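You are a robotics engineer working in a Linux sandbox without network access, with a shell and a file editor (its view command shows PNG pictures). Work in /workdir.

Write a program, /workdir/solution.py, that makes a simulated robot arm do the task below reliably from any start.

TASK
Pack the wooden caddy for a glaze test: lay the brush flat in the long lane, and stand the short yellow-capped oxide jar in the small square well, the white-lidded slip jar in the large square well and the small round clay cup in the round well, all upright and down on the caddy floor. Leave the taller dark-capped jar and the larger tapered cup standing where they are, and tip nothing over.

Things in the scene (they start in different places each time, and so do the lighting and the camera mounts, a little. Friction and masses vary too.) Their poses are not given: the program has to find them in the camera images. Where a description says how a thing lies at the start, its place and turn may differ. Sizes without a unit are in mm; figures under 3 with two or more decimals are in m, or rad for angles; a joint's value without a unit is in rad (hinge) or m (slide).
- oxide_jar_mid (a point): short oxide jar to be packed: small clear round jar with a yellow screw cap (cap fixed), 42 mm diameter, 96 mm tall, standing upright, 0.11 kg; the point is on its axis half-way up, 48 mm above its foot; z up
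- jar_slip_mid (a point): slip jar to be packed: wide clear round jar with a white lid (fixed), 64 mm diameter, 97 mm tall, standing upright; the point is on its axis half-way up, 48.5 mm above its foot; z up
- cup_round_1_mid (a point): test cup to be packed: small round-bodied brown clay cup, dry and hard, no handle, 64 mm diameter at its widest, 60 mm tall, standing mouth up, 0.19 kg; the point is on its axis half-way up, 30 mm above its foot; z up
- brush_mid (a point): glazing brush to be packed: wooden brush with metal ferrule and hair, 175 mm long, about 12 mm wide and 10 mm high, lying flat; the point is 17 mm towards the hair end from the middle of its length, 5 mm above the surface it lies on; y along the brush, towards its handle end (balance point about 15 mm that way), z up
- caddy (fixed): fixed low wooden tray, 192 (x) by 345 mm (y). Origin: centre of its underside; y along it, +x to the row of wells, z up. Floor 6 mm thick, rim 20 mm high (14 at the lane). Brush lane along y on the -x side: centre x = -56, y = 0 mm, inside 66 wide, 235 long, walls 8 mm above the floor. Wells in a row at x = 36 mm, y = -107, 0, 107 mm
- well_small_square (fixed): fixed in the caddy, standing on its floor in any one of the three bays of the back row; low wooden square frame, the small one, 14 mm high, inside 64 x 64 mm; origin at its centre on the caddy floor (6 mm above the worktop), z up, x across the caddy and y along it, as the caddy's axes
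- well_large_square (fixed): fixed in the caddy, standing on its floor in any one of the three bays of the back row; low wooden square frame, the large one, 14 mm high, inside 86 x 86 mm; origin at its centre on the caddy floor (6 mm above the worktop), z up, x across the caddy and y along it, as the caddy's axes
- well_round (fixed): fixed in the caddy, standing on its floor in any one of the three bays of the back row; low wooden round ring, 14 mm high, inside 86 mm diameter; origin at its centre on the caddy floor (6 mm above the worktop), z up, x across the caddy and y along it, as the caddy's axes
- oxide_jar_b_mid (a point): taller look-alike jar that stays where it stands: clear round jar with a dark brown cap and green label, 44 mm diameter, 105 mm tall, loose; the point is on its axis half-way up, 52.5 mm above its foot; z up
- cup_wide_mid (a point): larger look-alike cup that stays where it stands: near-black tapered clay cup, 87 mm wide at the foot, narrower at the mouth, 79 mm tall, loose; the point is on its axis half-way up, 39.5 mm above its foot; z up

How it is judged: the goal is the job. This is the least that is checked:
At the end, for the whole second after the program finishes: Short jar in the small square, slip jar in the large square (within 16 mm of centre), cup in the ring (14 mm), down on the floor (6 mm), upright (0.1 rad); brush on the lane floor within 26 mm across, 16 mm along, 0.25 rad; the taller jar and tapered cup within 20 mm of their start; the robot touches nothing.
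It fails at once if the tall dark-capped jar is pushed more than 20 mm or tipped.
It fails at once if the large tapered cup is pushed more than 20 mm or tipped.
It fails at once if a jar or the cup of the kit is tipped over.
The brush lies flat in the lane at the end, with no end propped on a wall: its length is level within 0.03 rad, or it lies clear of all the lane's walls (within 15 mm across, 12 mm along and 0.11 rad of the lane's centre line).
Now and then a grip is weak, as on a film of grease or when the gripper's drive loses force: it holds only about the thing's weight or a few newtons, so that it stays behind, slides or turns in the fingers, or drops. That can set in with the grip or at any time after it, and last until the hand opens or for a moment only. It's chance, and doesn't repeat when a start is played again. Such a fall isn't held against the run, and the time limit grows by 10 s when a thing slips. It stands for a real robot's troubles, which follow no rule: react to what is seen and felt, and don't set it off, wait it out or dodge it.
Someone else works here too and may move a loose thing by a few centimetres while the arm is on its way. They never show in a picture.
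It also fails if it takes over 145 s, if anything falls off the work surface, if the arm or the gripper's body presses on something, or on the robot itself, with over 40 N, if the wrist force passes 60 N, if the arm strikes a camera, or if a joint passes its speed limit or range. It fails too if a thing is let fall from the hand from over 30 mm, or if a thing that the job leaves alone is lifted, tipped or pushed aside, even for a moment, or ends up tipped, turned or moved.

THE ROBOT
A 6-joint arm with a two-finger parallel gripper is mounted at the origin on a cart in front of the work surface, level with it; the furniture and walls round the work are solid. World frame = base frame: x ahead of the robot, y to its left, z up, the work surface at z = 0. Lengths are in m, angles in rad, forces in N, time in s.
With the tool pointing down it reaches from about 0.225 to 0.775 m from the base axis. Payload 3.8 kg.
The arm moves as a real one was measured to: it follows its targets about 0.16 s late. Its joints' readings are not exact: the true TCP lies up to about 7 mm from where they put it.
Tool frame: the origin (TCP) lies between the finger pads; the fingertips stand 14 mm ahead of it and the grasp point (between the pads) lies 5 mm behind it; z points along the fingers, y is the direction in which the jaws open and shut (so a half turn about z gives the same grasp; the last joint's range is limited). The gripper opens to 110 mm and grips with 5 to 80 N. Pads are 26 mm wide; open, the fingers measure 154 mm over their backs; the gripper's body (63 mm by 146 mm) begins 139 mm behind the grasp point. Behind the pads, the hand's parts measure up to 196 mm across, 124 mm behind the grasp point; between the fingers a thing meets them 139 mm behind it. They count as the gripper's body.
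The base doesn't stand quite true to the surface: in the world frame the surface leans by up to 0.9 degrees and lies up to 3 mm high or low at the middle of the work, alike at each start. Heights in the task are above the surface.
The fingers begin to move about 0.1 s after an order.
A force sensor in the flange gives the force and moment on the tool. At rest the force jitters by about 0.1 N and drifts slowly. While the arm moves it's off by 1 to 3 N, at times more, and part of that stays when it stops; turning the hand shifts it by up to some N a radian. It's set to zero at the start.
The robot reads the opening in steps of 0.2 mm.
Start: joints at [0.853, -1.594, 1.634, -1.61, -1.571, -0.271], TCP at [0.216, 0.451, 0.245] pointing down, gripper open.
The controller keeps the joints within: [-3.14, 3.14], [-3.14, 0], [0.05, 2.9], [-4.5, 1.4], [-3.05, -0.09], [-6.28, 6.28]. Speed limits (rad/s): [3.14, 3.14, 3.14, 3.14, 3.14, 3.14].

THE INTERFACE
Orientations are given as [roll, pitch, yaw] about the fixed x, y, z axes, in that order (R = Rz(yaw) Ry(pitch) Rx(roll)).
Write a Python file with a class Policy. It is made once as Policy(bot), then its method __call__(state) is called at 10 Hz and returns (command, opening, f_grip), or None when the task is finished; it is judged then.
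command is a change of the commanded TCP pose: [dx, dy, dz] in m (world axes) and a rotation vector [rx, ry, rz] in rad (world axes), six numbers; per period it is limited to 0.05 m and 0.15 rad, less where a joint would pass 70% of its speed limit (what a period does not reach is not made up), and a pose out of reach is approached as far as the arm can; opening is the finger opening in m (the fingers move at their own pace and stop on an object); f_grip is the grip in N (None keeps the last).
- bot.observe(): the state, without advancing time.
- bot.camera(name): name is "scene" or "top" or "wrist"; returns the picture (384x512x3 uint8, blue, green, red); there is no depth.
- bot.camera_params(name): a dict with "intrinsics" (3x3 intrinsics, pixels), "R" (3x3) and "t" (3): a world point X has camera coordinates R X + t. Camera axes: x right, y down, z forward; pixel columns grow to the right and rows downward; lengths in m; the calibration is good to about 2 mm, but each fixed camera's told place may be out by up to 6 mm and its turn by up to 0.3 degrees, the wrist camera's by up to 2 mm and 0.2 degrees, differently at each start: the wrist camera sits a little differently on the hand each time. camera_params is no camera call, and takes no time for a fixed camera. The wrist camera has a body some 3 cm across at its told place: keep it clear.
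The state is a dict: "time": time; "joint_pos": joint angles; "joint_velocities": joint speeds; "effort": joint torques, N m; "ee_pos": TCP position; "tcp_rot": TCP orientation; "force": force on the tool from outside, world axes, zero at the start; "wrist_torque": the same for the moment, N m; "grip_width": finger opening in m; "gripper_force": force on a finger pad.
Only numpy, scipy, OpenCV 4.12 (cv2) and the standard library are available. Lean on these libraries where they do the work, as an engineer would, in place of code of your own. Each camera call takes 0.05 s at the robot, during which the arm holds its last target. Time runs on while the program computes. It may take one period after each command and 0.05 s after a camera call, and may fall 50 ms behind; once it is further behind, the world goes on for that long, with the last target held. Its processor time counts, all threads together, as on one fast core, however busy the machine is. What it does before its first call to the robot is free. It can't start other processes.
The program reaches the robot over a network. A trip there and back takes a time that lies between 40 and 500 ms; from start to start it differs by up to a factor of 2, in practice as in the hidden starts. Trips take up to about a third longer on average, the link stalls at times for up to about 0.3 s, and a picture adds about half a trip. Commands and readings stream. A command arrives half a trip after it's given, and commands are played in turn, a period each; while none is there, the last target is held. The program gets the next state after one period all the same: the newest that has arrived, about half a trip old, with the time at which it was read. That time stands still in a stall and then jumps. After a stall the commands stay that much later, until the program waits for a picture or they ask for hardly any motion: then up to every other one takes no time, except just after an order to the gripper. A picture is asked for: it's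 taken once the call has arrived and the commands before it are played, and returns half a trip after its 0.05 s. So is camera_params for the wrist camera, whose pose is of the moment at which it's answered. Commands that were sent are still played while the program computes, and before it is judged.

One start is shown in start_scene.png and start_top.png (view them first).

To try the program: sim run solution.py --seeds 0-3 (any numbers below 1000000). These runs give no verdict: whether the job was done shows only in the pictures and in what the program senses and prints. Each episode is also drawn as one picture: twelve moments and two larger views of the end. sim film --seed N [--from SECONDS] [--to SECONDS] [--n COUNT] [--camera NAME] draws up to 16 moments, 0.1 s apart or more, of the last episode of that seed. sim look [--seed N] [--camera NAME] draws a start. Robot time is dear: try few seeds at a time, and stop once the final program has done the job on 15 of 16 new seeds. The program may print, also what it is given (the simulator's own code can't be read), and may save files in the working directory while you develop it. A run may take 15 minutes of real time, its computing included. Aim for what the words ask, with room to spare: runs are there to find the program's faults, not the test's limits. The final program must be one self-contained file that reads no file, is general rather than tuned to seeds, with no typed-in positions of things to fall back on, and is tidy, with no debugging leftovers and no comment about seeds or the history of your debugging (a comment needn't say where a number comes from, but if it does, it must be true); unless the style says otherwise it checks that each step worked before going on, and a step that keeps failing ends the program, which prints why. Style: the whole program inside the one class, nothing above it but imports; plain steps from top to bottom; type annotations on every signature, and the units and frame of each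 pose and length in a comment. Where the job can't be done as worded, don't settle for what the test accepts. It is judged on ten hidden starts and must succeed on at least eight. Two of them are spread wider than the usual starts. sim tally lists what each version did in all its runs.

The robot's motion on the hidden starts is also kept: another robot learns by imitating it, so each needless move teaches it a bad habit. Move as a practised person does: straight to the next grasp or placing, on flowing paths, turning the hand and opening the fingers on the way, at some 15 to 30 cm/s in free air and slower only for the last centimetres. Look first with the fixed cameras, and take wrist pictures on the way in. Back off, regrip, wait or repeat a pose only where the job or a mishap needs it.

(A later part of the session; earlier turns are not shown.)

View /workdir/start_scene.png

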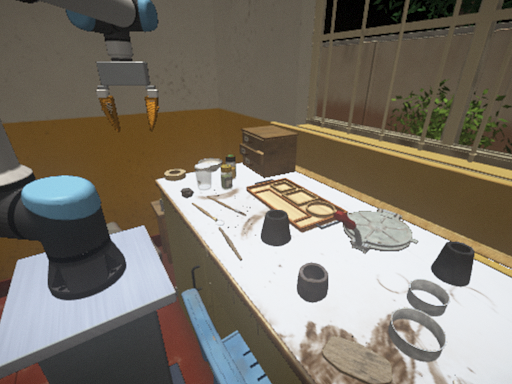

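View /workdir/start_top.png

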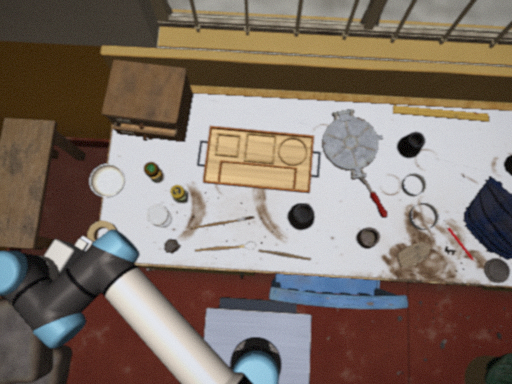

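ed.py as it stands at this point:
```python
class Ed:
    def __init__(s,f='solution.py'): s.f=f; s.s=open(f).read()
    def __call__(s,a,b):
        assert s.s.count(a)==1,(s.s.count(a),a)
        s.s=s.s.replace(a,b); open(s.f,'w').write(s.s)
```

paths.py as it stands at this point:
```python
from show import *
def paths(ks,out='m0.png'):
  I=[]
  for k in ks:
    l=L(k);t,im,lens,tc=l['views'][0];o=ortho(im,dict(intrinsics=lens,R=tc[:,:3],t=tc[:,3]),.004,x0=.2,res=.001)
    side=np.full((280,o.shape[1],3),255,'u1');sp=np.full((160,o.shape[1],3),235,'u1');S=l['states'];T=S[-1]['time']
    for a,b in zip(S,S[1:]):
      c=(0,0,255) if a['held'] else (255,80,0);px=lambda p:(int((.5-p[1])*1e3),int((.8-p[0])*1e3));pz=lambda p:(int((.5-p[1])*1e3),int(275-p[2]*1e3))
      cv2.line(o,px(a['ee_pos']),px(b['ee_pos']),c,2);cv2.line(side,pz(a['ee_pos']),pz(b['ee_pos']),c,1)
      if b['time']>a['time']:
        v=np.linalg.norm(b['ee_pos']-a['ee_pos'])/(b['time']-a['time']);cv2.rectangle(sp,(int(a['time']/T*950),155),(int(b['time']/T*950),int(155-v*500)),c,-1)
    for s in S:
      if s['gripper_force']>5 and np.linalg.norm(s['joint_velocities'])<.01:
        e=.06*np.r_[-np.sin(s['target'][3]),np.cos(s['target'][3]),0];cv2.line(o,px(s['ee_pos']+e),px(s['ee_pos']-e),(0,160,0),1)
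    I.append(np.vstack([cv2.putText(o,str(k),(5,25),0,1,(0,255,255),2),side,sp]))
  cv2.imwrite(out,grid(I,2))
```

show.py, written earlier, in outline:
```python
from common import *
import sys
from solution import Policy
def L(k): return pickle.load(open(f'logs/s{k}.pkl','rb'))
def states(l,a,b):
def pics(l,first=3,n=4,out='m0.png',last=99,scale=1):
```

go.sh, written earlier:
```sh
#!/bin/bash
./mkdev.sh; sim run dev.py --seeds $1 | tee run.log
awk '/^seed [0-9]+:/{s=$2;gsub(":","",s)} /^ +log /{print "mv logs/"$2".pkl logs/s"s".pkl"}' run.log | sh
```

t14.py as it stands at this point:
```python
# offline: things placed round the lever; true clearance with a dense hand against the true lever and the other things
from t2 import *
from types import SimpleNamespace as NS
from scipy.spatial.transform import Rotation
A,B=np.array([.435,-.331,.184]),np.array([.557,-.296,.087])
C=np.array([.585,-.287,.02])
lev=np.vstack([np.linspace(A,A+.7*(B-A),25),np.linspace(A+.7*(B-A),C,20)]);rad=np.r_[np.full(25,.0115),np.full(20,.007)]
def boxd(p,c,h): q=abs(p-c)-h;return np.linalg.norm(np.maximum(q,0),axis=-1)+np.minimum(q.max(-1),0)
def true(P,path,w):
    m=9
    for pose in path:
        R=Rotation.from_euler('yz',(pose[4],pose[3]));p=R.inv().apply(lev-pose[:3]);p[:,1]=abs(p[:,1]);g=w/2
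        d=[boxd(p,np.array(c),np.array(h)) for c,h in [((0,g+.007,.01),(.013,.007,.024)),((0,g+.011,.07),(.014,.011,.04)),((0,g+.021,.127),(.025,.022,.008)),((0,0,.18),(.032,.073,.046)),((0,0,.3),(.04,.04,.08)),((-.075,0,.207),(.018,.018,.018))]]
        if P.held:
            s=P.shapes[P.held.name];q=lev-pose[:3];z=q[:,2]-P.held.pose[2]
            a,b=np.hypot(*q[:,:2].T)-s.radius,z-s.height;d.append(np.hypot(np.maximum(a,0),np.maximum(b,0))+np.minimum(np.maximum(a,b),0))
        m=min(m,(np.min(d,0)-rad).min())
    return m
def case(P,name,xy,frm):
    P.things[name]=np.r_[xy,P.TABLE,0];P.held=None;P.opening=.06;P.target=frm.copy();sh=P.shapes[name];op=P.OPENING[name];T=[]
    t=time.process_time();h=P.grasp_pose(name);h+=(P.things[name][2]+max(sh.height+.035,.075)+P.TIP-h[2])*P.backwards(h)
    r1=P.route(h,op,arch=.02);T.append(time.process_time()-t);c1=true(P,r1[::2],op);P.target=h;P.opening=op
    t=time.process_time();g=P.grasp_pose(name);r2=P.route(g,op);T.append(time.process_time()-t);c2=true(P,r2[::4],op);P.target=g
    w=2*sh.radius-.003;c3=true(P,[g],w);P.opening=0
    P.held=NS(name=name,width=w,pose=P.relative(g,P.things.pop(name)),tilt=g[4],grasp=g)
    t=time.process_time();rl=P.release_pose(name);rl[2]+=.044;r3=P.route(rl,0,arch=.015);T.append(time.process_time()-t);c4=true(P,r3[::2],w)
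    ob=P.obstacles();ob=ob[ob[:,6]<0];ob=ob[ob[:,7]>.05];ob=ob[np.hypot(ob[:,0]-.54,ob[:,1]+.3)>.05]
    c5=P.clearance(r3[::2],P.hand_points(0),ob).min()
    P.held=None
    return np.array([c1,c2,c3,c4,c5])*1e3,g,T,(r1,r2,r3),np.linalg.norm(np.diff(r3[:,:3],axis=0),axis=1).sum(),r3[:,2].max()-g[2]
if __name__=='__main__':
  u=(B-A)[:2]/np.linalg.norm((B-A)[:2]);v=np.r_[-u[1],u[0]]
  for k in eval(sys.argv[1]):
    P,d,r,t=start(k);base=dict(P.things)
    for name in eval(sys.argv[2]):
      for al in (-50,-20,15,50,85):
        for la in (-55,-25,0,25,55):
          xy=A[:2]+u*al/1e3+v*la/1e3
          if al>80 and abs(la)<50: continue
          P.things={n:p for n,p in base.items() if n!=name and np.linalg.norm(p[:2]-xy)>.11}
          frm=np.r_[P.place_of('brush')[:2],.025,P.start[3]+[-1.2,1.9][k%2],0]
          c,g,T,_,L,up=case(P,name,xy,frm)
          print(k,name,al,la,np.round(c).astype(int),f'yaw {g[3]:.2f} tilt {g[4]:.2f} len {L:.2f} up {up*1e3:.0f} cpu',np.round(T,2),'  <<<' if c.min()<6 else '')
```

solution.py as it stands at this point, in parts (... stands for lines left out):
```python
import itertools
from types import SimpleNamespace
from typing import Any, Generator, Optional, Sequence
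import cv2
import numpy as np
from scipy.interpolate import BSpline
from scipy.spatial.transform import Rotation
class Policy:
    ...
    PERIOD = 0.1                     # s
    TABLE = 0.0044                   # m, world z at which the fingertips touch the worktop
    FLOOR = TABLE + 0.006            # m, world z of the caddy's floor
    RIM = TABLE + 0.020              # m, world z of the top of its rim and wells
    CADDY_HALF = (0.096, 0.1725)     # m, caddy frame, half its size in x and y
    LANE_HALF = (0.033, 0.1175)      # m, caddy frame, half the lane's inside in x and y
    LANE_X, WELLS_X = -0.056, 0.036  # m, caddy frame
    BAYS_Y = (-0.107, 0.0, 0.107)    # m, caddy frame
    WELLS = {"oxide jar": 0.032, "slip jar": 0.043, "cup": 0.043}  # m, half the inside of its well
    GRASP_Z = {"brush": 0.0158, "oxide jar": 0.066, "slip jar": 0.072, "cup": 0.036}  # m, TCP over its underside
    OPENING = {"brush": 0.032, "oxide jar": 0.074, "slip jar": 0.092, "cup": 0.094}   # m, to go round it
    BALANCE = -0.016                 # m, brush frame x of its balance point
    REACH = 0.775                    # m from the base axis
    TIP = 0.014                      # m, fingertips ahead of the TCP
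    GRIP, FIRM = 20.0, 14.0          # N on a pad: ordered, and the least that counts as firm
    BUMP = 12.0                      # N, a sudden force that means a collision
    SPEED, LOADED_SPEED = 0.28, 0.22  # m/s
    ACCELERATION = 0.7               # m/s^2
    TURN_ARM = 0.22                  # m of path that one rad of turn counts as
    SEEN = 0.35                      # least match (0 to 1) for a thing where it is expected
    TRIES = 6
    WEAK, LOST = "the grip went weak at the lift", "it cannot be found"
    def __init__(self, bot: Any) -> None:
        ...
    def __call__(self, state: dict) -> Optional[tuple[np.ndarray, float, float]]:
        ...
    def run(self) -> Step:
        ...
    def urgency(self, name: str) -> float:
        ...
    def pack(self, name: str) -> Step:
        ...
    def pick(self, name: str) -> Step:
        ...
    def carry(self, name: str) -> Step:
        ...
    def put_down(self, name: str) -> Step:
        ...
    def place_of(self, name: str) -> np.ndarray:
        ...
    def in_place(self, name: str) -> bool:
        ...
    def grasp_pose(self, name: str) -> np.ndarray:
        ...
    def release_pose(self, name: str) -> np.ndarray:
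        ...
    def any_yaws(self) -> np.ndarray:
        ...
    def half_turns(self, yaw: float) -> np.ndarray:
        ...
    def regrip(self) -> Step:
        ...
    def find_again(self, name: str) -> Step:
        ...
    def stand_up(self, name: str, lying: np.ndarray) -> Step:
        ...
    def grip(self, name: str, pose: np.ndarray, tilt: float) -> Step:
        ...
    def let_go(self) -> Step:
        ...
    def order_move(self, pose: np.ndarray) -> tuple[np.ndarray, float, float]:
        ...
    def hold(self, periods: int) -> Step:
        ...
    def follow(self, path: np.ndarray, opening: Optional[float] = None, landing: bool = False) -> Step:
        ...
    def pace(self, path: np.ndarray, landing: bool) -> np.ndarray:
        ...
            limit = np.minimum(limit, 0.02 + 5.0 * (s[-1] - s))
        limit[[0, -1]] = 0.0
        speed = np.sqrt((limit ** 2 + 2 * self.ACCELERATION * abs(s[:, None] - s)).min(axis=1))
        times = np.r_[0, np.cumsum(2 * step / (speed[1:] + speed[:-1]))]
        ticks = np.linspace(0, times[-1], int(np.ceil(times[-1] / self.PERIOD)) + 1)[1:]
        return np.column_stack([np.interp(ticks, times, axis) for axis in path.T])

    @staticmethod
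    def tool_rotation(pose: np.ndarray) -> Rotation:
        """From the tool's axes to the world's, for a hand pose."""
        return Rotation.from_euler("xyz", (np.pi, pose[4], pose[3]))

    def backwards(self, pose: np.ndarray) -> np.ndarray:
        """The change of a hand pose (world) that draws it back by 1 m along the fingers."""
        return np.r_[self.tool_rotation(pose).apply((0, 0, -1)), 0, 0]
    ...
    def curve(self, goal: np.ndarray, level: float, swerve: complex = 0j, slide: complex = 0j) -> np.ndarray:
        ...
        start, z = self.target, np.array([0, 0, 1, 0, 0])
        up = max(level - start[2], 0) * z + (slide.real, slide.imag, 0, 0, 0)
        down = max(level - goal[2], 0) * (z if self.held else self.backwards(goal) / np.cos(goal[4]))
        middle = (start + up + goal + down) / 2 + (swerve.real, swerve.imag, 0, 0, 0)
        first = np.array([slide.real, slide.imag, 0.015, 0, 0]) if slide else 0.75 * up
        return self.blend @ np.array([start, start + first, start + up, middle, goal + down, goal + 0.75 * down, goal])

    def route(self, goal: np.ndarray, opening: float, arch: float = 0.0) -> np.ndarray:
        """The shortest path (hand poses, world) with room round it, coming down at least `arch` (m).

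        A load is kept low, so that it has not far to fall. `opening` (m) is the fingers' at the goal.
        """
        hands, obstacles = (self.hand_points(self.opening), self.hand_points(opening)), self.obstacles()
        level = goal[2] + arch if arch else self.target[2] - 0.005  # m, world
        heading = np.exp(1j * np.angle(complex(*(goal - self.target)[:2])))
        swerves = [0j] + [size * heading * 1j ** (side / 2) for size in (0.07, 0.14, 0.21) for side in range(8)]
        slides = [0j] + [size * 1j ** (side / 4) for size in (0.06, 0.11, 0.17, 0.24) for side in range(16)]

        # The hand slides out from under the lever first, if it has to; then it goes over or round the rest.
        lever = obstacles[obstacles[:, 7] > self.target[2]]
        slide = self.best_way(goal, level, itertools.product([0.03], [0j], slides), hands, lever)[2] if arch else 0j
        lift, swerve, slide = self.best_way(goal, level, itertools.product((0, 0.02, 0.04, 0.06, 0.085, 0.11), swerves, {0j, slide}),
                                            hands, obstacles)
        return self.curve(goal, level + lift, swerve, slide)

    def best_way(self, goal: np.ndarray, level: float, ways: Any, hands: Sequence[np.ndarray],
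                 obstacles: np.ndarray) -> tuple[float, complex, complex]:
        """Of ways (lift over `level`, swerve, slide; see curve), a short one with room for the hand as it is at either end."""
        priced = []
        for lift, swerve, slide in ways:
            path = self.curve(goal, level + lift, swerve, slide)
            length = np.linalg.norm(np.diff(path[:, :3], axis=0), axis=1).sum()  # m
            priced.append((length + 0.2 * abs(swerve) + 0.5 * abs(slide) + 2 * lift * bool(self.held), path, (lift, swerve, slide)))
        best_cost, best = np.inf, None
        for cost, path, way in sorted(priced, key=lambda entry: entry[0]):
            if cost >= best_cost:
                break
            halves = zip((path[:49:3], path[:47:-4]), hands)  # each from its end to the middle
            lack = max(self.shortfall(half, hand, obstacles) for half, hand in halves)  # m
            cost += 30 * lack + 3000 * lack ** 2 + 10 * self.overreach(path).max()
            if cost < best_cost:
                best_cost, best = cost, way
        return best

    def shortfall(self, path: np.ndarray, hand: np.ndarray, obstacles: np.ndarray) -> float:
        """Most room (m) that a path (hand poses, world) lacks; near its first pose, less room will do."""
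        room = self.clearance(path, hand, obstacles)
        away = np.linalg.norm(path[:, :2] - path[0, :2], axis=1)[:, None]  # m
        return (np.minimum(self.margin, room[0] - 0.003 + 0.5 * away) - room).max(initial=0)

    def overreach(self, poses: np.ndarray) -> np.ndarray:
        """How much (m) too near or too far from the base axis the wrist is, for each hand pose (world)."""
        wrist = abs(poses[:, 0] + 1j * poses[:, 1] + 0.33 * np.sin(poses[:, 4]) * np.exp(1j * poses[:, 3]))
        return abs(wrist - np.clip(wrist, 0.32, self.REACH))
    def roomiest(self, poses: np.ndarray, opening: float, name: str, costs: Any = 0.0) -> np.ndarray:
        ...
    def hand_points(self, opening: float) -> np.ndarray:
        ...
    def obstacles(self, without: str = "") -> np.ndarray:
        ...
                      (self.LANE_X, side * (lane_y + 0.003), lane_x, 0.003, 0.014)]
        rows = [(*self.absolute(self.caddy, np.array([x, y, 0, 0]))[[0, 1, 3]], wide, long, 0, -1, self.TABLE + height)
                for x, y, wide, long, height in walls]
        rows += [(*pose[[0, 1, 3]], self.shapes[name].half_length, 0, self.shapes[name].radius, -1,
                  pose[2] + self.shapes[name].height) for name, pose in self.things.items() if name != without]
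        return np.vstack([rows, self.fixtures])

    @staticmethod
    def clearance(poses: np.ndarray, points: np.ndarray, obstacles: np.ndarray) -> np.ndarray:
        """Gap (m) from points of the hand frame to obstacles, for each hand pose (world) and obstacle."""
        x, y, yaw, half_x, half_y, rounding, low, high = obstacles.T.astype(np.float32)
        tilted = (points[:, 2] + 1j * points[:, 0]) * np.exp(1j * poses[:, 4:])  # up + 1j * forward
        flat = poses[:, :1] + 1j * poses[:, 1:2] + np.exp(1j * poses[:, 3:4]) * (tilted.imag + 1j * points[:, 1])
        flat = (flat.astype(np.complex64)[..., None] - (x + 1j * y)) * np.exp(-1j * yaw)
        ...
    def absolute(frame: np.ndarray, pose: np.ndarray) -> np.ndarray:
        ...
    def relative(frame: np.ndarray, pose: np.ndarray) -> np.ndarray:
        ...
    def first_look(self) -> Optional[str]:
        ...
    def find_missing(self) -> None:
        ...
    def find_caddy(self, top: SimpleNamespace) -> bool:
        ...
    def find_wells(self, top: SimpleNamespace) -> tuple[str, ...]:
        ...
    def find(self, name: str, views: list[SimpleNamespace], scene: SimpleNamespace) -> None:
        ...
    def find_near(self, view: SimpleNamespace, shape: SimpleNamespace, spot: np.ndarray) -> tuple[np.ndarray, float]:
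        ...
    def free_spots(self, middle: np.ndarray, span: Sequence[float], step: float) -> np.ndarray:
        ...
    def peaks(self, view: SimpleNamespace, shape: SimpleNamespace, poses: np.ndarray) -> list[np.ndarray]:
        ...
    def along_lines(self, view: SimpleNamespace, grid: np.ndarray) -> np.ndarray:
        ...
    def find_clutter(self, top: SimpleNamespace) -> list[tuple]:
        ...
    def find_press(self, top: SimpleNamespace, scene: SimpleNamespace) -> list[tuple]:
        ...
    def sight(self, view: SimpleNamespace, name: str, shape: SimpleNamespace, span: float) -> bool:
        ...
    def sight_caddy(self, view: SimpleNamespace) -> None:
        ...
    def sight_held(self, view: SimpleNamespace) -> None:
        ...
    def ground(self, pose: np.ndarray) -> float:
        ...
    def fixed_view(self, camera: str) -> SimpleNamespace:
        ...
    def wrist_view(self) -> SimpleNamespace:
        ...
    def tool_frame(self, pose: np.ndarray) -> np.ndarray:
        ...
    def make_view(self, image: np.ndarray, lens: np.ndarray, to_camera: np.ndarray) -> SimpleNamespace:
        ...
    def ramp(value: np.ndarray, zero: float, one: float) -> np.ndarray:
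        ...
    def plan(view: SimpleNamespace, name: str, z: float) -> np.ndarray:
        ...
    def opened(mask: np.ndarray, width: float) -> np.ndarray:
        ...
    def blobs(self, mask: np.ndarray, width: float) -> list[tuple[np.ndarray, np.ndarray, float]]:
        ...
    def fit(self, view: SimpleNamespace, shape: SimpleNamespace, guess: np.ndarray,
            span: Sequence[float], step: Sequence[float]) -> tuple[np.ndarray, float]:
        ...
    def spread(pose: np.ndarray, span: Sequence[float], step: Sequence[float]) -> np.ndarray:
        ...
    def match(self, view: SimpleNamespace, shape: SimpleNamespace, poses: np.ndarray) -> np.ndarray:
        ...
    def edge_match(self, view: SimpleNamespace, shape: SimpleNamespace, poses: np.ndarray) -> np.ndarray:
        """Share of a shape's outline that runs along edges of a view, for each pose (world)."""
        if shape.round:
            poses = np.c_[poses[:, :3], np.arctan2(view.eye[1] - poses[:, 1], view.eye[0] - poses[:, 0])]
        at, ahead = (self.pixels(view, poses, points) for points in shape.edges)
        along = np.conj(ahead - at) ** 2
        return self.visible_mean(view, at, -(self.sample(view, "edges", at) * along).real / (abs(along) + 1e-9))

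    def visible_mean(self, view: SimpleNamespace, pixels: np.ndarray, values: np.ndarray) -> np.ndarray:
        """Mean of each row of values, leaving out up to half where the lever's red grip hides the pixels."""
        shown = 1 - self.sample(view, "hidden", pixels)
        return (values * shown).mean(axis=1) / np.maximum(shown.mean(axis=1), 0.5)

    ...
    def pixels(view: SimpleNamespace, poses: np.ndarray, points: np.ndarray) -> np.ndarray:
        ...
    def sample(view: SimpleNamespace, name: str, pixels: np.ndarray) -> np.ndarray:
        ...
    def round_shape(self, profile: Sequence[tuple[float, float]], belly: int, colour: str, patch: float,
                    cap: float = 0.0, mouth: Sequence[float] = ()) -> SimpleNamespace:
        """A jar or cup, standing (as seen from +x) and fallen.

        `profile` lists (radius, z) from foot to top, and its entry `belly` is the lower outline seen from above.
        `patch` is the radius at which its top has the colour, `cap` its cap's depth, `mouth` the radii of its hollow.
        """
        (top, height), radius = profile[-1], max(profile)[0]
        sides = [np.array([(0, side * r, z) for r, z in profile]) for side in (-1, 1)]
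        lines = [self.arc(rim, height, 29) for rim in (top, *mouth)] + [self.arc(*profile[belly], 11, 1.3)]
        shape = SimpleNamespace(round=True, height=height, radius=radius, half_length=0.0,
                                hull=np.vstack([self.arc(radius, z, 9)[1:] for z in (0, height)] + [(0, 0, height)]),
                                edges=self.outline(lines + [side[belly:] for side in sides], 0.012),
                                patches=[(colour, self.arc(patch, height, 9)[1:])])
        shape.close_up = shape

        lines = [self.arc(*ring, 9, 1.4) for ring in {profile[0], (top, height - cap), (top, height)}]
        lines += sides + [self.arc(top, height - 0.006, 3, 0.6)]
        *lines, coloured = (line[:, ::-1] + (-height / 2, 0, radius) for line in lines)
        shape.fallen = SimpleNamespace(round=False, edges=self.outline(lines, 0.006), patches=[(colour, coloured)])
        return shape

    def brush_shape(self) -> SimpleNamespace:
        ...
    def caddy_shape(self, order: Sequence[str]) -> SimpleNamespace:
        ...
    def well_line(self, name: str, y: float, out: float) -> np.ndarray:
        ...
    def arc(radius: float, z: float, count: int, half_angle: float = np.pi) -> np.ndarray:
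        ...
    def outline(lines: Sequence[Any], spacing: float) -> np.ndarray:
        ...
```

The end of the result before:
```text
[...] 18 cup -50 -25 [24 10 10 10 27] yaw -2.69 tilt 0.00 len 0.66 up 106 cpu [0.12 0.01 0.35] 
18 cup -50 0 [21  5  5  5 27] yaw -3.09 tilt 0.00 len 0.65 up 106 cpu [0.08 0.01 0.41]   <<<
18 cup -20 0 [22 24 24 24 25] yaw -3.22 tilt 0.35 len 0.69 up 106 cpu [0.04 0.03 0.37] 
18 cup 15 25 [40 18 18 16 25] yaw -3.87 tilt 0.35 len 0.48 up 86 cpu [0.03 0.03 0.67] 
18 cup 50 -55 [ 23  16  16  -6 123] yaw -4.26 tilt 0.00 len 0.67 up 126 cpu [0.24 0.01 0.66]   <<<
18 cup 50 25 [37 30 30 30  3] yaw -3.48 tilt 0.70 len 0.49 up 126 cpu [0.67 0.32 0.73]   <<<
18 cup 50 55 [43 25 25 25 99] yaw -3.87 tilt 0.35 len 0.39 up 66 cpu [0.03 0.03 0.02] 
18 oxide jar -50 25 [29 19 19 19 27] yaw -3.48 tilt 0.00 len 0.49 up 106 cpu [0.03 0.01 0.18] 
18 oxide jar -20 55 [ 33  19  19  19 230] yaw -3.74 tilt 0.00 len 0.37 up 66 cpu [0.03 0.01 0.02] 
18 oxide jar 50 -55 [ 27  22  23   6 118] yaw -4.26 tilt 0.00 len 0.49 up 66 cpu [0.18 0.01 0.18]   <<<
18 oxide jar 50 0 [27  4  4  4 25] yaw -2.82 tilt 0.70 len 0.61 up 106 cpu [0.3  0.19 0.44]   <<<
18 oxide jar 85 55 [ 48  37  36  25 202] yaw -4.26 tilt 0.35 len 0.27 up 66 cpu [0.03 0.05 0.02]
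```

```bash
cd /workdir && export OMP_NUM_THREADS=1 OPENBLAS_NUM_THREADS=1 && python3 - <<'E'
from ed import Ed
rep=Ed();s=rep.s
a=s.index('    @staticmethod\n    def clearance(');b=s.index('    @staticmethod\n    def absolute(')
rep(s[a:b],'''    def clearance(self, poses: np.ndarray, points: np.ndarray, obstacles: np.ndarray) -> np.ndarray:
        """Gap (m) from points of the hand frame to obstacles, for each hand pose (world) and obstacle; inf if far."""
        tilted = (points[:, 2] + 1j * points[:, 0]) * np.exp(1j * poses[:, 4:])  # up + 1j * forward
        flat, z = np.exp(1j * poses[:, 3:4]) * (tilted.imag + 1j * points[:, 1]), poses[:, 2:3] + tilted.real
        to_tcp = poses[:, :1] + 1j * poses[:, 1:2] - obstacles[:, 0] - 1j * obstacles[:, 1]
        near = abs(to_tcp) < abs(flat).max() + obstacles[:, 3:6].sum(axis=1) + self.margin
        pose, obstacle = np.nonzero(near & (z.min(axis=1)[:, None] < obstacles[:, 7] + self.margin))

        yaw, half_x, half_y, rounding, low, high = np.float32(obstacles[obstacle, 2:].T[..., None])
        flat, z = np.complex64(flat[pose] + to_tcp[pose, obstacle, None]) * np.exp(-1j * yaw), np.float32(z[pose])
        beside = self.corner_gap(abs(flat.real) - half_x, abs(flat.imag) - half_y) - rounding
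        gaps = np.full(near.shape, np.inf)
        gaps[pose, obstacle] = self.corner_gap(beside, np.maximum(z - high, low - z)).min(axis=1)
        return gaps

    @staticmethod
    def corner_gap(a: np.ndarray, b: np.ndarray) -> np.ndarray:
        """Distance from a box, given how far beyond two of its faces a point is; negative inside."""
        return np.sqrt(np.maximum(a, 0) ** 2 + np.maximum(b, 0) ** 2) + np.minimum(np.maximum(a, b), 0)

''')
s=rep.s
a=s.index('    def route(');b=s.index('    def shortfall(')
rep(s[a:b],'''    def route(self, goal: np.ndarray, opening: float, arch: float = 0.0) -> np.ndarray:
        """The shortest path (hand poses, world) with room round it, coming down at least `arch` (m).

        A load is kept low, so that it has not far to fall. `opening` (m) is the fingers' at the goal.
        """
        hands, obstacles = (self.hand_points(self.opening), self.hand_points(opening)), self.obstacles()
        level = goal[2] + arch if arch else self.target[2] - 0.005  # m, world
        heading = np.exp(1j * np.angle(complex(*(goal - self.target)[:2])))
        lifts = (0, 0.02, 0.04, 0.06, 0.085, 0.11)  # m over the level
        swerves = [0j] + [size * heading * 1j ** (side / 2) for size in (0.07, 0.14, 0.21) for side in range(8)]
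        slides = [0j] + [size * 1j ** (side / 4) for size in (0.06, 0.11, 0.17, 0.24) for side in range(16)]

        # Over or round what is in the way; if that leaves too little room, slide out from under it first.
        ways = [(lift, swerve, 0j) for lift in lifts for swerve in swerves]
        way, lack = self.best_way(goal, level, ways, hands, obstacles)
        if lack > 0.008 and arch:
            ways = [way] + [(0.04, swerve * slide, slide) for slide in slides for swerve in (0, 0.7)]
            way, lack = self.best_way(goal, level, ways, hands, obstacles[obstacles[:, 6] > 0])
            ways = [(lift, swerve, slide) for lift in lifts for swerve in swerves for slide in {0j, way[2]}]
            way, lack = self.best_way(goal, level, ways, hands, obstacles)
        return self.curve(goal, level + way[0], *way[1:])

    def best_way(self, goal: np.ndarray, level: float, ways: Any, hands: Sequence[np.ndarray],
                 obstacles: np.ndarray) -> tuple[tuple, float]:
        """Of ways (lift over `level`, swerve, slide; see curve), a short one with room for the hand as it is at either end."""
        priced = []
        for lift, swerve, slide in ways:
            path = self.curve(goal, level + lift, swerve, slide)
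            length = np.linalg.norm(np.diff(path[:, :3], axis=0), axis=1).sum()  # m
            priced.append((length + 0.2 * abs(swerve) + 0.5 * abs(slide) + 2 * lift * bool(self.held), path, (lift, swerve, slide)))
        best_cost, best = np.inf, None
        for cost, path, way in sorted(priced, key=lambda entry: entry[0]):
            if cost >= best_cost:
                break
            halves = zip((path[:49:3], path[:47:-3]), hands)  # each from its end to the middle
            lack = max(self.shortfall(half, hand, obstacles) for half, hand in halves)  # m
            cost += 30 * lack + 3000 * lack ** 2 + 10 * self.overreach(path).max()
            if cost < best_cost:
                best_cost, best = cost, (way, lack)
        return best

''')
E
python3 t14.py '[18]' "['slip jar','cup','oxide jar']" | awk '/<<</ || NR%6==0'
```

```text
18 slip jar -20 -55 [30 23 20 20 42] yaw -2.04 tilt 0.00 len 0.79 up 66 cpu [0.02 0.01 0.12] 
18 slip jar 15 -25 [36 30 27 27 21] yaw -3.09 tilt 0.70 len 0.75 up 151 cpu [0.02 0.04 0.24] 
18 slip jar 15 0 [ 36  39  38 -39  46] yaw -3.22 tilt 0.70 len 0.69 up 126 cpu [0.02 0.04 0.26]   <<<
18 slip jar 15 25 [29 27 22 22 -3] yaw -3.87 tilt 0.35 len 0.74 up 176 cpu [0.01 0.02 0.2 ]   <<<
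18 slip jar 50 0 [ 30  29  12 -11  22] yaw -2.69 tilt -0.35 len 0.53 up 66 cpu [0.03 0.03 0.2 ]   <<<
18 slip jar 85 -55 [34 28 28 -5 50] yaw -4.26 tilt 0.00 len 0.83 up 176 cpu [0.02 0.01 0.06]   <<<
18 cup -50 -25 [ 24  10  10  10 123] yaw -2.69 tilt 0.00 len 0.66 up 106 cpu [0.01 0.01 0.04] 
18 cup -50 0 [21  5  5  5 77] yaw -3.09 tilt 0.00 len 0.65 up 106 cpu [0.01 0.01 0.05]   <<<
18 cup -20 -55 [ 27  13  13 -37 127] yaw -1.91 tilt 0.00 len 0.79 up 176 cpu [0.03 0.01 0.06]   <<<
18 cup -20 0 [41 24 24 24 23] yaw -3.22 tilt 0.35 len 0.61 up 126 cpu [0.01 0.02 0.15] 
18 cup -20 25 [32 32 32 24  6] yaw -3.22 tilt 0.35 len 0.55 up 86 cpu [0.01 0.02 0.19]   <<<
18 cup 15 -25 [29 33 33  6 -6] yaw -3.22 tilt 0.70 len 0.57 up 106 cpu [0.02 0.04 0.23]   <<<
18 cup 15 0 [41 40 40  0  3] yaw -3.22 tilt 0.70 len 0.48 up 66 cpu [0.02 0.04 0.25]   <<<
18 cup 15 25 [40 18 18 10  8] yaw -3.87 tilt 0.35 len 0.47 up 66 cpu [0.01 0.02 0.19] 
18 cup 50 -55 [ 23  16  16  -6 123] yaw -4.26 tilt 0.00 len 0.67 up 126 cpu [0.04 0.01 0.06]   <<<
18 cup 50 25 [37 28 30  8 -4] yaw -3.48 tilt 0.70 len 0.58 up 126 cpu [0.08 0.1  0.23]   <<<
18 cup 50 55 [43 25 25 25 99] yaw -3.87 tilt 0.35 len 0.49 up 66 cpu [0.01 0.02 0.06] 
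18 oxide jar -50 25 [29 19 19 19 60] yaw -3.48 tilt 0.00 len 0.49 up 106 cpu [0.01 0.01 0.03] 
18 oxide jar -20 -55 [                  31                   18                   18                  -27 -9223372036854775808] yaw -2.04 tilt 0.00 len 0.66 up 151 cpu [0.03 0.01 0.05]   <<<
18 oxide jar -20 55 [                  33                   19                   19                   19 -9223372036854775808] yaw -3.74 tilt 0.00 len 0.37 up 66 cpu [0.01 0.01 0.01] 
18 oxide jar 15 -55 [                  28                   18                   17                  -16 -9223372036854775808] yaw -4.53 tilt 0.00 len 0.60 up 126 cpu [0.03 0.01 0.05]   <<<
18 oxide jar 15 0 [28 37 35 -4 -7] yaw -3.22 tilt 0.70 len 0.64 up 176 cpu [0.01 0.04 0.26]   <<<
18 oxide jar 50 -55 [                  27                   22                   23                    6 -9223372036854775808] yaw -4.26 tilt 0.00 len 0.49 up 66 cpu [0.02 0.01 0.02]   <<<
18 oxide jar 50 0 [27  4  4  4 26] yaw -2.82 tilt 0.70 len 0.58 up 106 cpu [0.06 0.06 0.2 ]   <<<
18 oxide jar 85 55 [                  48                   37                   36                   22 -9223372036854775808] yaw -4.26 tilt 0.35 len 0.30 up 66 cpu [0.01 0.02 0.02] 
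/workdir/t14.py:43: RuntimeWarning: invalid value encountered in cast
  print(k,name,al,la,np.round(c).astype(int),f'yaw {g[3]:.2f} tilt {g[4]:.2f} len {L:.2f} up {up*1e3:.0f} cpu',np.round(T,2),'  <<<' if c.min()<6 else '')
```

```bash
cd /workdir && export OMP_NUM_THREADS=1 OPENBLAS_NUM_THREADS=1 && python3 - <<'E'
from ed import Ed
rep=Ed()
rep('''            ways = [way] + [(0.04, swerve * slide, slide) for slide in slides for swerve in (0, 0.7)]
            way, lack = self.best_way(goal, level, ways, hands, obstacles[obstacles[:, 6] > 0])
            ways = [(lift, swerve, slide) for lift in lifts for swerve in swerves for slide in {0j, way[2]}]
''','''            ways = [way] + [(lift, share * slide, slide) for lift in lifts[::2] for slide in slides for share in (0, 0.7)]
            way, lack = self.best_way(goal, level, ways, hands, obstacles)
            ways = [way] + [(lift, swerve, way[2]) for lift in lifts for swerve in swerves]
''')
rep("for z in (0, height)] + [(0, 0, height)])","for z in (0, height / 2, height)] + [(0, 0, 0), (0, 0, height)])")
r=Ed('t14.py');r("z-s.height;","np.maximum(z-s.height,-z);");r("return np.array([c1,c2,c3,c4,c5])*1e3","return np.minimum([c1,c2,c3,c4,c5],.099)*1e3")
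E
python3 t14.py '[18,11]' "['slip jar','cup','oxide jar']" | awk '/<<</ || NR%8==0'
```

```text
18 slip jar -20 0 [16 15 15 14 29] yaw -2.69 tilt 0.00 len 0.75 up 66 cpu [0.03 0.01 0.12] 
18 slip jar 50 -55 [28 22 22 22 50] yaw -4.26 tilt 0.00 len 0.71 up 66 cpu [0.02 0.01 0.11] 
18 slip jar 50 0 [30 29 12  5 16] yaw -2.69 tilt -0.35 len 0.92 up 66 cpu [0.03 0.03 0.29]   <<<
18 cup -50 -25 [24 10 10 10 99] yaw -2.69 tilt 0.00 len 0.66 up 106 cpu [0.01 0.01 0.05] 
18 cup -50 0 [21  5  5  5 77] yaw -3.09 tilt 0.00 len 0.65 up 106 cpu [0.01 0.01 0.05]   <<<
18 cup -20 55 [48 43 43 30 99] yaw -3.22 tilt 0.35 len 0.47 up 66 cpu [0.01 0.02 0.01] 
18 cup 50 0 [41 12 12 12 20] yaw -2.56 tilt 0.70 len 0.63 up 106 cpu [0.05 0.05 0.23] 
18 cup 50 25 [37 28 30 30  3] yaw -3.48 tilt 0.70 len 0.72 up 106 cpu [0.08 0.1  0.37]   <<<
18 oxide jar -50 25 [29 19 19 19 60] yaw -3.48 tilt 0.00 len 0.49 up 106 cpu [0.01 0.01 0.03] 
18 oxide jar 15 -25 [29 28 26 26 27] yaw -3.09 tilt 0.70 len 0.53 up 106 cpu [0.02 0.04 0.21] 
18 oxide jar 50 0 [27  4  4  4 20] yaw -2.82 tilt 0.70 len 0.54 up 106 cpu [0.06 0.07 0.27]   <<<
18 oxide jar 50 55 [35 26 27 23 99] yaw -3.87 tilt 0.35 len 0.33 up 66 cpu [0.01 0.02 0.05] 
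11 slip jar -20 -55 [30 24 22 22 73] yaw -1.30 tilt 0.00 len 0.77 up 66 cpu [0.03 0.01 0.14] 
11 slip jar 15 25 [31 37 41 29 47] yaw -0.12 tilt -0.70 len 0.56 up 66 cpu [0.02 0.04 0.26] 
11 slip jar 50 0 [30 20 18 -8 62] yaw 0.28 tilt 0.00 len 0.89 up 66 cpu [0.02 0.02 0.27]   <<<
11 slip jar 85 55 [37 28 29 13 74] yaw -1.43 tilt 0.00 len 0.48 up 66 cpu [0.01 0.01 0.04] 
11 cup -20 0 [37 23 23 23 29] yaw -0.12 tilt -0.35 len 0.48 up 66 cpu [0.02 0.02 0.1 ] 
11 cup 50 -55 [35 42 47 36 55] yaw -1.30 tilt 0.35 len 0.56 up 86 cpu [0.03 0.02 0.25] 
11 cup 50 0 [ 33  23  19 -11  34] yaw 0.28 tilt 0.35 len 0.48 up 86 cpu [0.03 0.03 0.35]   <<<
11 oxide jar -50 -25 [42 38 43 31 20] yaw -0.12 tilt -0.35 len 0.51 up 66 cpu [0.01 0.02 0.06] 
11 oxide jar -20 55 [44 42 46 29 38] yaw -0.12 tilt -0.35 len 0.38 up 66 cpu [0.01 0.02 0.02] 
11 oxide jar 50 0 [25 25  9 -1 41] yaw 0.28 tilt 0.35 len 0.57 up 176 cpu [0.04 0.05 0.35]   <<<
```

```bash
cd /workdir && export OMP_NUM_THREADS=1 OPENBLAS_NUM_THREADS=1 && ./go.sh 18-18 && ./go.sh 11-11 && python3 -c "
from paths import *
paths((18,11),'m0.png')
for k in (18,11):
    l=L(k);print(k,[(round(s['time'],1),round(s['cpu'],2)) for s in l['states'] if s['cpu']>.08], max(np.linalg.norm(s['force']) for s in l['states']), max(abs(s['target'][4]) for s in l['states']))
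"
```

View /workdir/m0.png

```text
seed 18: ran (47.63 s, 2.21 s of it while the program computed)
  peaks (forces smoothed over 0.04 s; joint_speed as a share of its limit): {'wrist_N': 4.77, 'joint_speed': 0.36}; upsets: ['oxide_jar was moved 35 mm at 2.5 s']
  printed:
    17.6 s, slip jar: it is no longer where it was seen
    40.5 s, cup: the grip went weak at the lift
    Packed: each thing was seen in its place.
    log 26435330
seed 18 drawn, picture: /workdir/pics/film_61_18.png
1 run
seed 11: ran (47.72 s, 2.77 s of it while the program computed)
  peaks (forces smoothed over 0.04 s; joint_speed as a share of its limit): {'wrist_N': 4.68, 'joint_speed': 0.31}
  printed:
    17.7 s, slip jar: it is no longer where it was seen
    36.4 s, slip jar: it is not to be seen in its place
    Packed: each thing was seen in its place.
    log 26488914
seed 11 drawn, picture: /workdir/pics/film_62_11.png
1 run
18 [(0.0, 0.78), (19.1, 1.11), (24.1, 0.29), (31.1, 0.19)] 5.6287376414518135 0.7000000000000002
11 [(0.0, 0.72), (19.3, 1.09), (24.3, 0.26), (30.9, 0.19), (38.0, 0.6)] 7.538210427837164 0.35000000000000003
```

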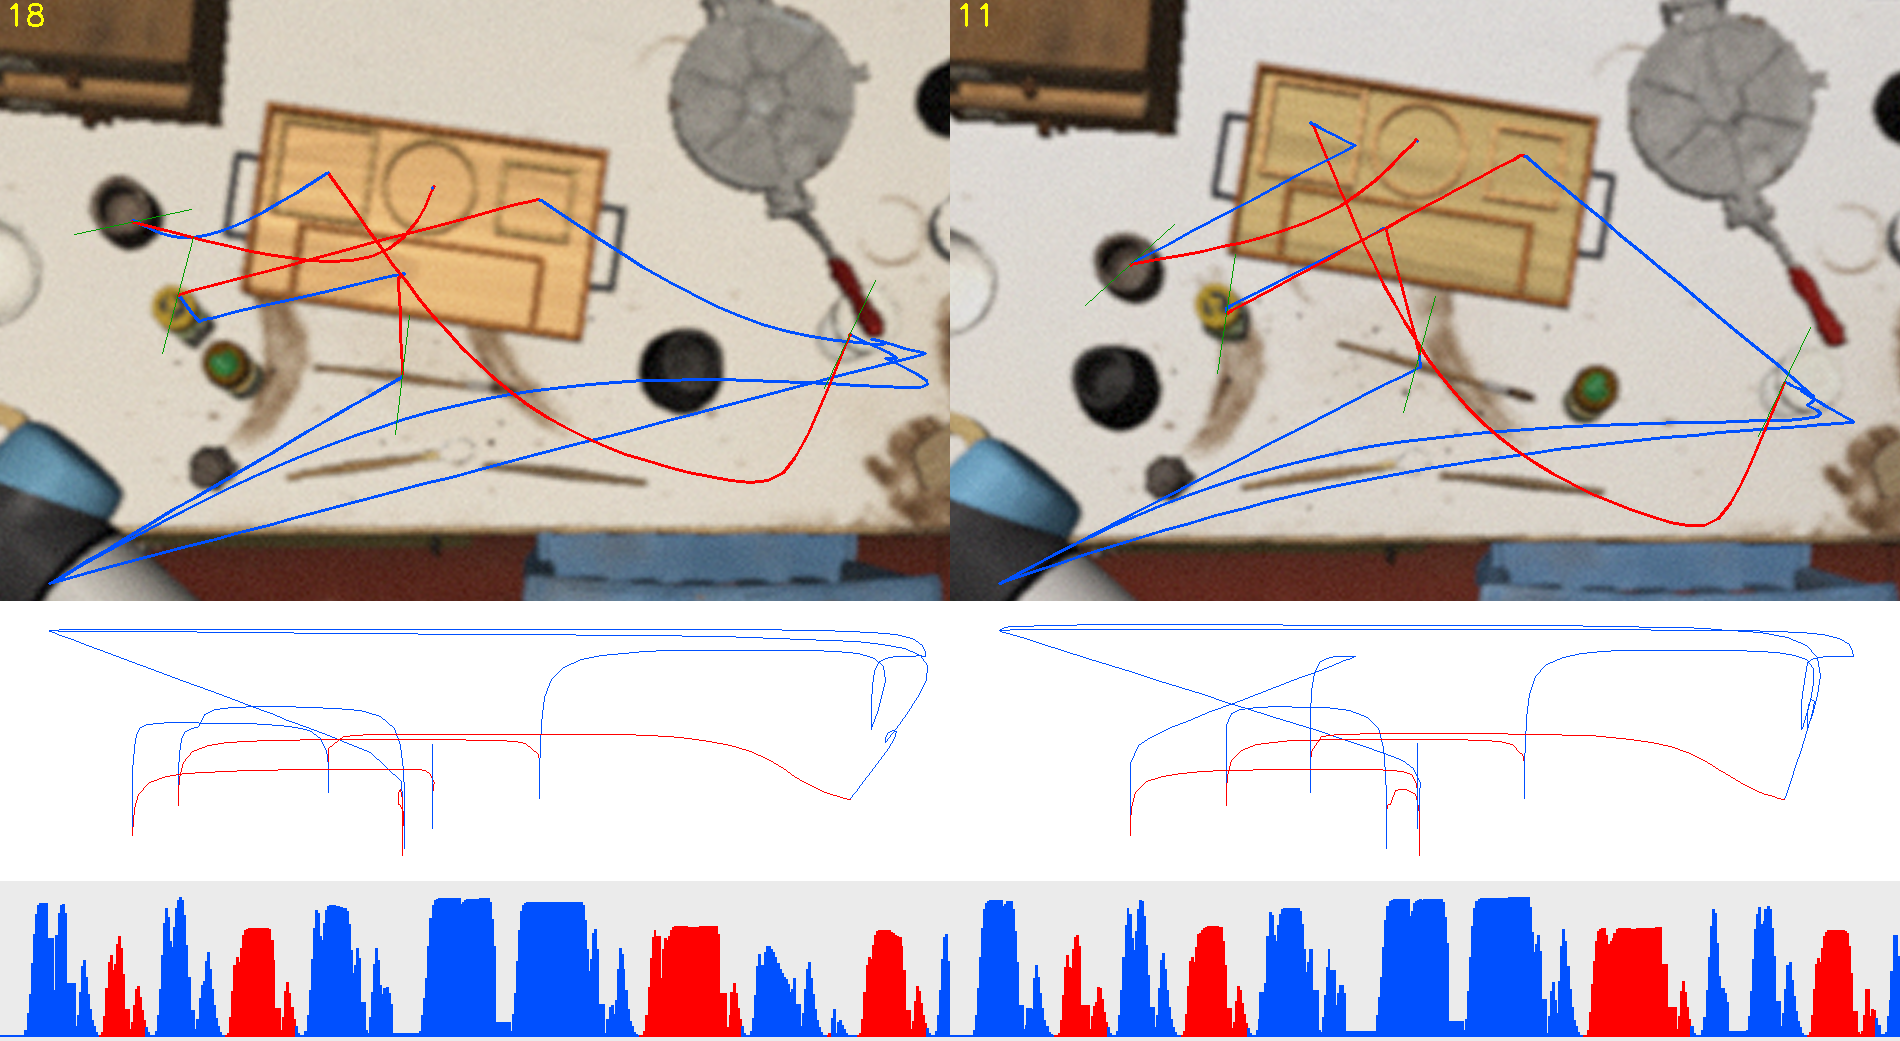

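```bash
cd /workdir && export OMP_NUM_THREADS=1 OPENBLAS_NUM_THREADS=1 && python3 -c "
from show import *
for k,o in ((18,'m0.png'),(11,'m1.png')):
    l=L(k);print([(i,round(v[0],1)) for i,v in enumerate(l['views'])])
    best(l,[9,10,14,15,16,17] ,o,6)
a,b=cv2.imread('m0.png'),cv2.imread('m1.png')
cv2.imwrite('m0.png',np.vstack([np.vstack([x[:,:1536],x[:,1536:]]) for x in (a,b)]))
"
```

View /workdir/m0.png

```text
[(0, 0.0), (1, 0.0), (2, 0.0), (3, 3.2), (4, 6.0), (5, 7.3), (6, 9.2), (7, 13.4), (8, 14.6), (9, 17.6), (10, 19.1), (11, 24.1), (12, 24.1), (13, 24.1), (14, 29.1), (15, 35.0), (16, 36.3), (17, 38.7), (18, 44.1), (19, 45.3)]
[(0, 0.0), (1, 0.0), (2, 0.0), (3, 3.3), (4, 6.4), (5, 7.9), (6, 9.7), (7, 13.5), (8, 14.7), (9, 17.7), (10, 19.3), (11, 24.3), (12, 24.3), (13, 24.3), (14, 28.9), (15, 35.0), (16, 36.4), (17, 38.0), (18, 40.3), (19, 44.0), (20, 45.4)]
```

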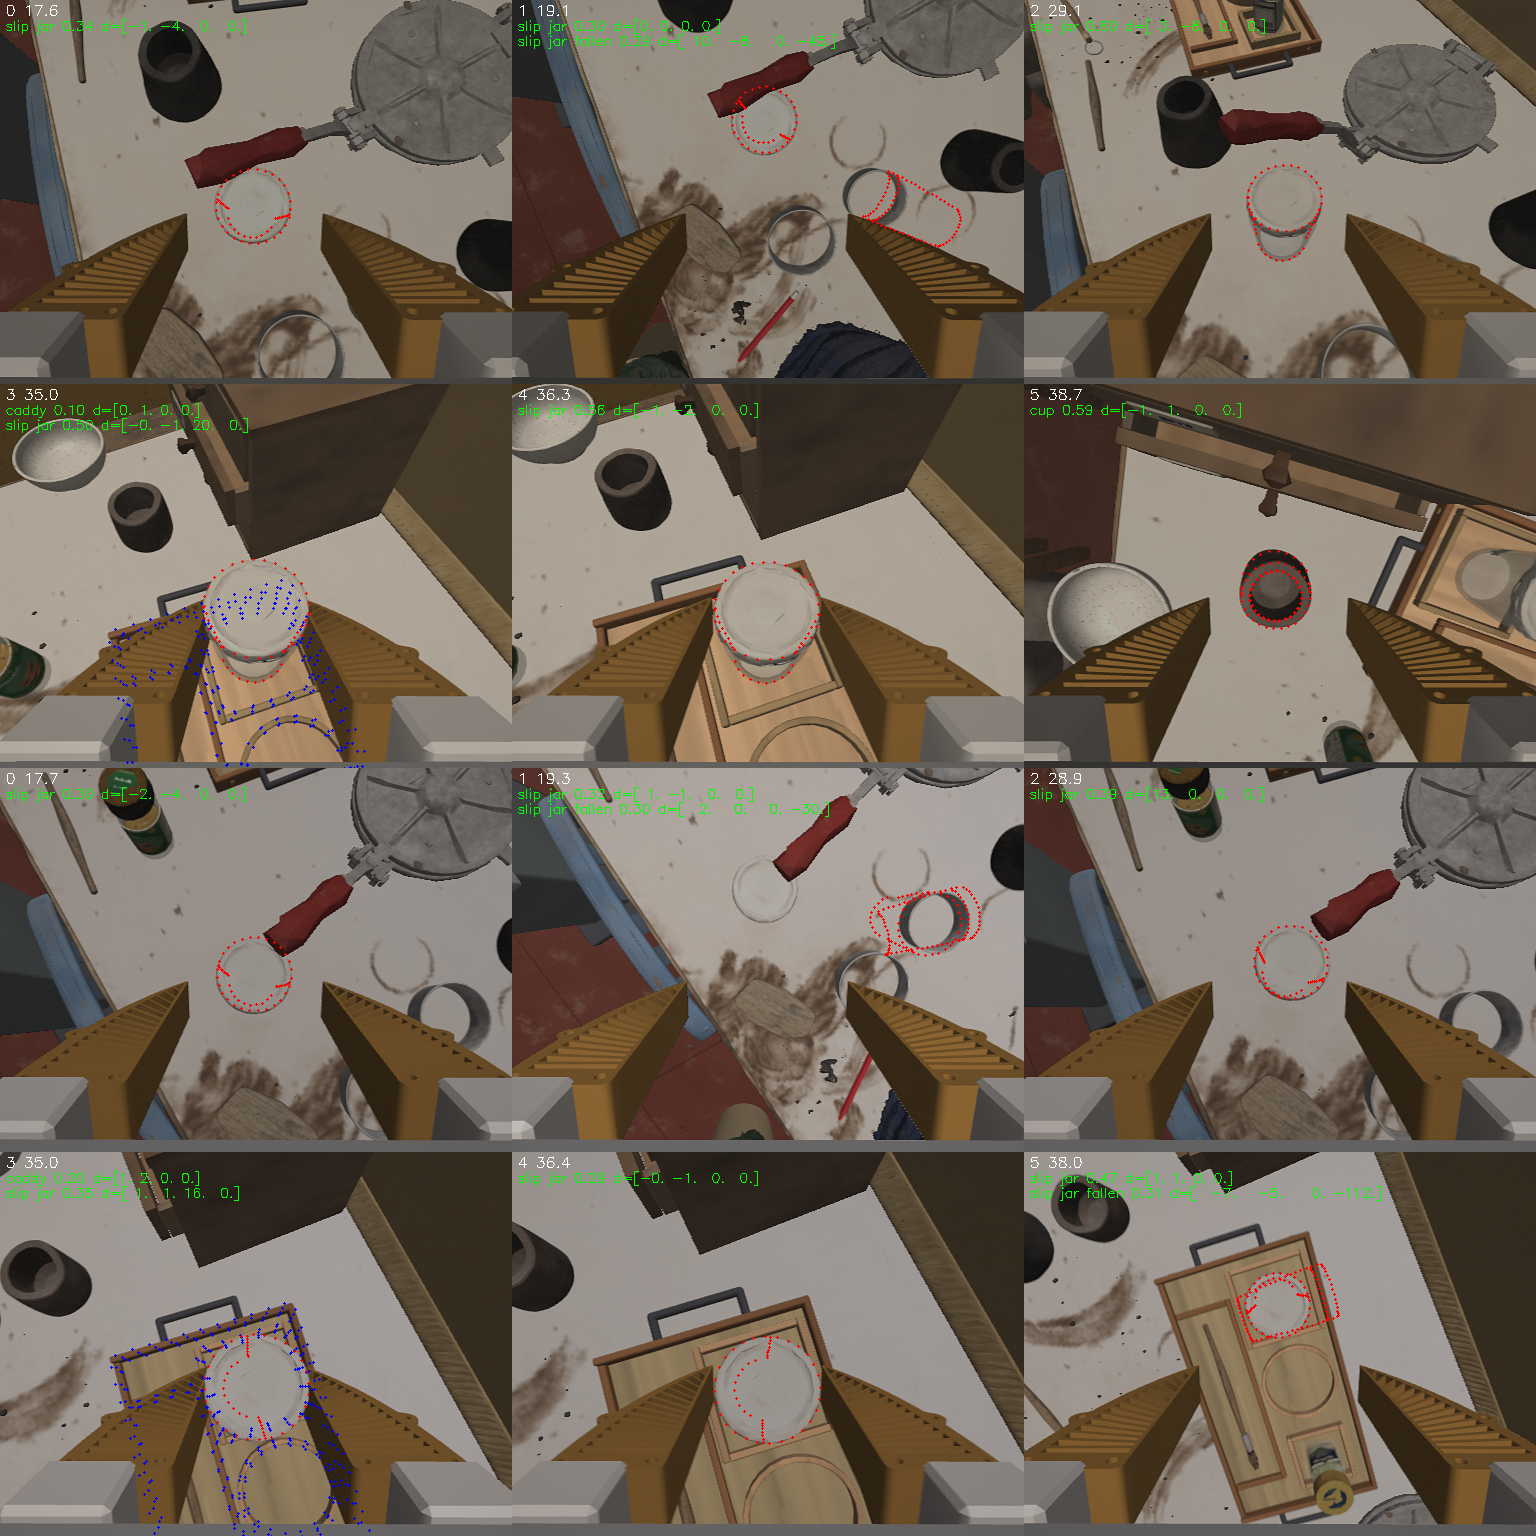

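```bash
cd /workdir && export OMP_NUM_THREADS=1 OPENBLAS_NUM_THREADS=1 && cat t12.py; python3 t12.py | tail -12; python3 - <<'E'
from ed import Ed
rep=Ed()
rep('''        if shape.round:
            poses = np.c_[poses[:, :3], np.arctan2(view.eye[1] - poses[:, 1], view.eye[0] - poses[:, 0])]
        at, ahead = (self.pixels(view, poses, points) for points in shape.edges)
        along = np.conj(ahead - at) ** 2
        return self.visible_mean(view, at, -(self.sample(view, "edges", at) * along).real / (abs(along) + 1e-9))

    def visible_mean(self, view: SimpleNamespace, pixels: np.ndarray, values: np.ndarray) -> np.ndarray:
        """Mean of each row of values, leaving out up to half where the lever's red grip hides the pixels."""
        shown = 1 - self.sample(view, "hidden", pixels)
        return (values * shown).mean(axis=1) / np.maximum(shown.mean(axis=1), 0.5)
''','''        shown = True
        if shape.round:  # it faces the camera, and its top hides some of the outline below
            (x, y, z), eye = np.float32(shape.edges[0].T), np.float32(view.eye - poses[:, :3])  # m
            poses = np.c_[poses[:, :3], np.arctan2(eye[:, 1], eye[:, 0])]
            share = (shape.height - z) / (eye[:, 2:] - z)  # of the way to the camera, level with the top
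            shown = (x + share * (np.hypot(eye[:, :1], eye[:, 1:2]) - x)) ** 2 + (y - share * y) ** 2 > shape.top ** 2
            shown |= share < 1e-4
        at, ahead = (self.pixels(view, poses, points) for points in shape.edges)
        along = np.conj(ahead - at) ** 2
        return self.visible_mean(view, at, -(self.sample(view, "edges", at) * along).real / (abs(along) + 1e-9), shown)

    def visible_mean(self, view: SimpleNamespace, pixels: np.ndarray, values: np.ndarray, shown: Any = True) -> np.ndarray:
        """Mean of each row of values, leaving out up to 40% that are not `shown` or lie behind the lever's red grip."""
        shown = shown * (1 - self.sample(view, "hidden", pixels))
        return (values * shown).mean(axis=1) / np.maximum(shown.mean(axis=1), 0.6)
''')
rep("SimpleNamespace(round=True, height=height, radius=radius, half_length=0.0,","SimpleNamespace(round=True, height=height, radius=radius, top=top, half_length=0.0,")
E
python3 t12.py | tail -12
cat > t15.py <<'E'
from show import *
import glob,collections
S=collections.defaultdict(list)
for k in (11,14,15,16,17,18,19,20,21):
    l=L(k);V={}
    for vn,nm,g,p,sc,span in l['fits']:
        if nm in P.shapes and P.shapes[nm].round and span[0] in(.06,.016,.004) and vn>2:
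            V.setdefault(vn,P.make_view(*l['views'][vn][1:]))
            q,s2=P.fit(V[vn],P.shapes[nm],g,span,(.002,.002,0,0) if span[0]>.01 else (.001,.001,0,0))
            S[nm,span[0]].append(f'{sc:.2f}>{s2:.2f}'+('' if np.linalg.norm(q-p)<.0015 else f'({k}:{vn} {np.linalg.norm(q-p)*1e3:.0f}mm)'))
for k in sorted(S): print(k,' '.join(S[k]))
E
python3 t15.py
```

```text
from t2 import *
M={}
for k in eval(sys.argv[1]):
    P,d,r,t=start(k);top,scene,wr=P.fixed_view('top'),P.fixed_view('scene'),P.wrist_view();P.things={}
    for name,sh in P.shapes.items():
        if not sh.round: continue
        grid=P.free_spots(np.array([.53,0]),(.264,.56),.003);R=[]
        for v in [top,wr]+[scene]*(name=='slip jar'):
            for g in P.peaks(v,sh,grid):
                p,s=max((P.fit(w,sh,g,(.012,.012,0,0),(.003,.003,0,0)) for w in (top,wr)),key=lambda f:f[1])
                R.append((s+.7*(s>.1)*P.edge_match(scene,sh,P.spread(p,(.012,.012,0,0),(.003,.003,0,0))).max(),p))
        R.sort(key=lambda r:-r[0]);P.things[name]=R[0][1];o=[r[0] for r in R if np.linalg.norm(r[1][:2]-R[0][1][:2])>.03]+[0]
        M.setdefault(name,[]).append((R[0][0],o[0]))
for n,m in M.items(): m=np.array(m);print(n,np.sort(m[:,0])[:5].round(2),np.sort(m[:,1])[-5:].round(2),np.sort(m[:,0]-m[:,1])[:4].round(2))
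('cup', 0.004) 0.60>0.59 0.58>0.54 0.56>0.54 0.62>0.58 0.58>0.53 0.59>0.59 0.55>0.56 0.54>0.52 0.57>0.56
('cup', 0.016) 0.55>0.56 0.60>0.61 0.57>0.55 0.59>0.60 0.62>0.59 0.56>0.56 0.63>0.59 0.58>0.58 0.55>0.57 0.59>0.59 0.62>0.62 0.55>0.56 0.59>0.59 0.53>0.55
('cup', 0.06) 0.61>0.61 0.62>0.60 0.61>0.57 0.62>0.59 0.59>0.56 0.59>0.59 0.62>0.63 0.56>0.56 0.59>0.59
('oxide jar', 0.004) 0.56>0.55 0.68>0.66 0.62>0.62 0.67>0.65 0.62>0.62 0.66>0.66 0.61>0.61 0.64>0.64 0.59>0.57
('oxide jar', 0.016) 0.54>0.53 0.60>0.62 0.57>0.58 0.23>0.22 0.62>0.64 0.58>0.58 0.53>0.55 0.33>0.33 0.58>0.57 0.56>0.58 0.52>0.53
('oxide jar', 0.06) 0.63>0.63 0.63>0.63 0.67>0.67 0.62>0.66 0.68>0.72 0.60>0.68 0.62>0.61 0.60>0.62 0.70>0.70
('slip jar', 0.004) 0.31>0.59 0.56>0.68 0.54>0.72 0.54>0.70 0.54>0.67 0.50>0.63 0.57>0.70 0.61>0.72 0.47>0.56
('slip jar', 0.016) 0.29>0.53 0.59>0.72 0.58>0.76 0.43>0.57 0.54>0.70 0.45>0.51(17:6 4mm) 0.58>0.71 0.56>0.70 0.58>0.73 0.68>0.66 0.60>0.73 0.58>0.74
('slip jar', 0.06) 0.30>0.46(11:9 2mm) 0.39>0.51 0.49>0.64 0.51>0.63 0.48>0.57 0.53>0.54 0.34>0.43 0.60>0.60 0.55>0.64 0.53>0.59 0.50>0.56
('tall jar', 0.016) 0.00>0.00 0.56>0.64 0.38>0.38 0.60>0.68 0.58>0.59 0.06>0.06 0.50>0.53 0.12>0.17(18:6 6mm) 0.00>0.00 0.59>0.60
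('tapered cup', 0.016) 0.60>0.60 0.00>0.00 0.58>0.58 0.43>0.43 0.64>0.64 0.35>0.35 0.56>0.56 0.54>0.55 0.58>0.58 0.64>0.64
Traceback (most recent call last):
  File "/workdir/t12.py", line 3, in <module>
    for k in eval(sys.argv[1]):
                  ~~~~~~~~^^^
IndexError: list index out of range
Traceback (most recent call last):
  File "/workdir/t12.py", line 3, in <module>
    for k in eval(sys.argv[1]):
                  ~~~~~~~~^^^
IndexError: list index out of range
```

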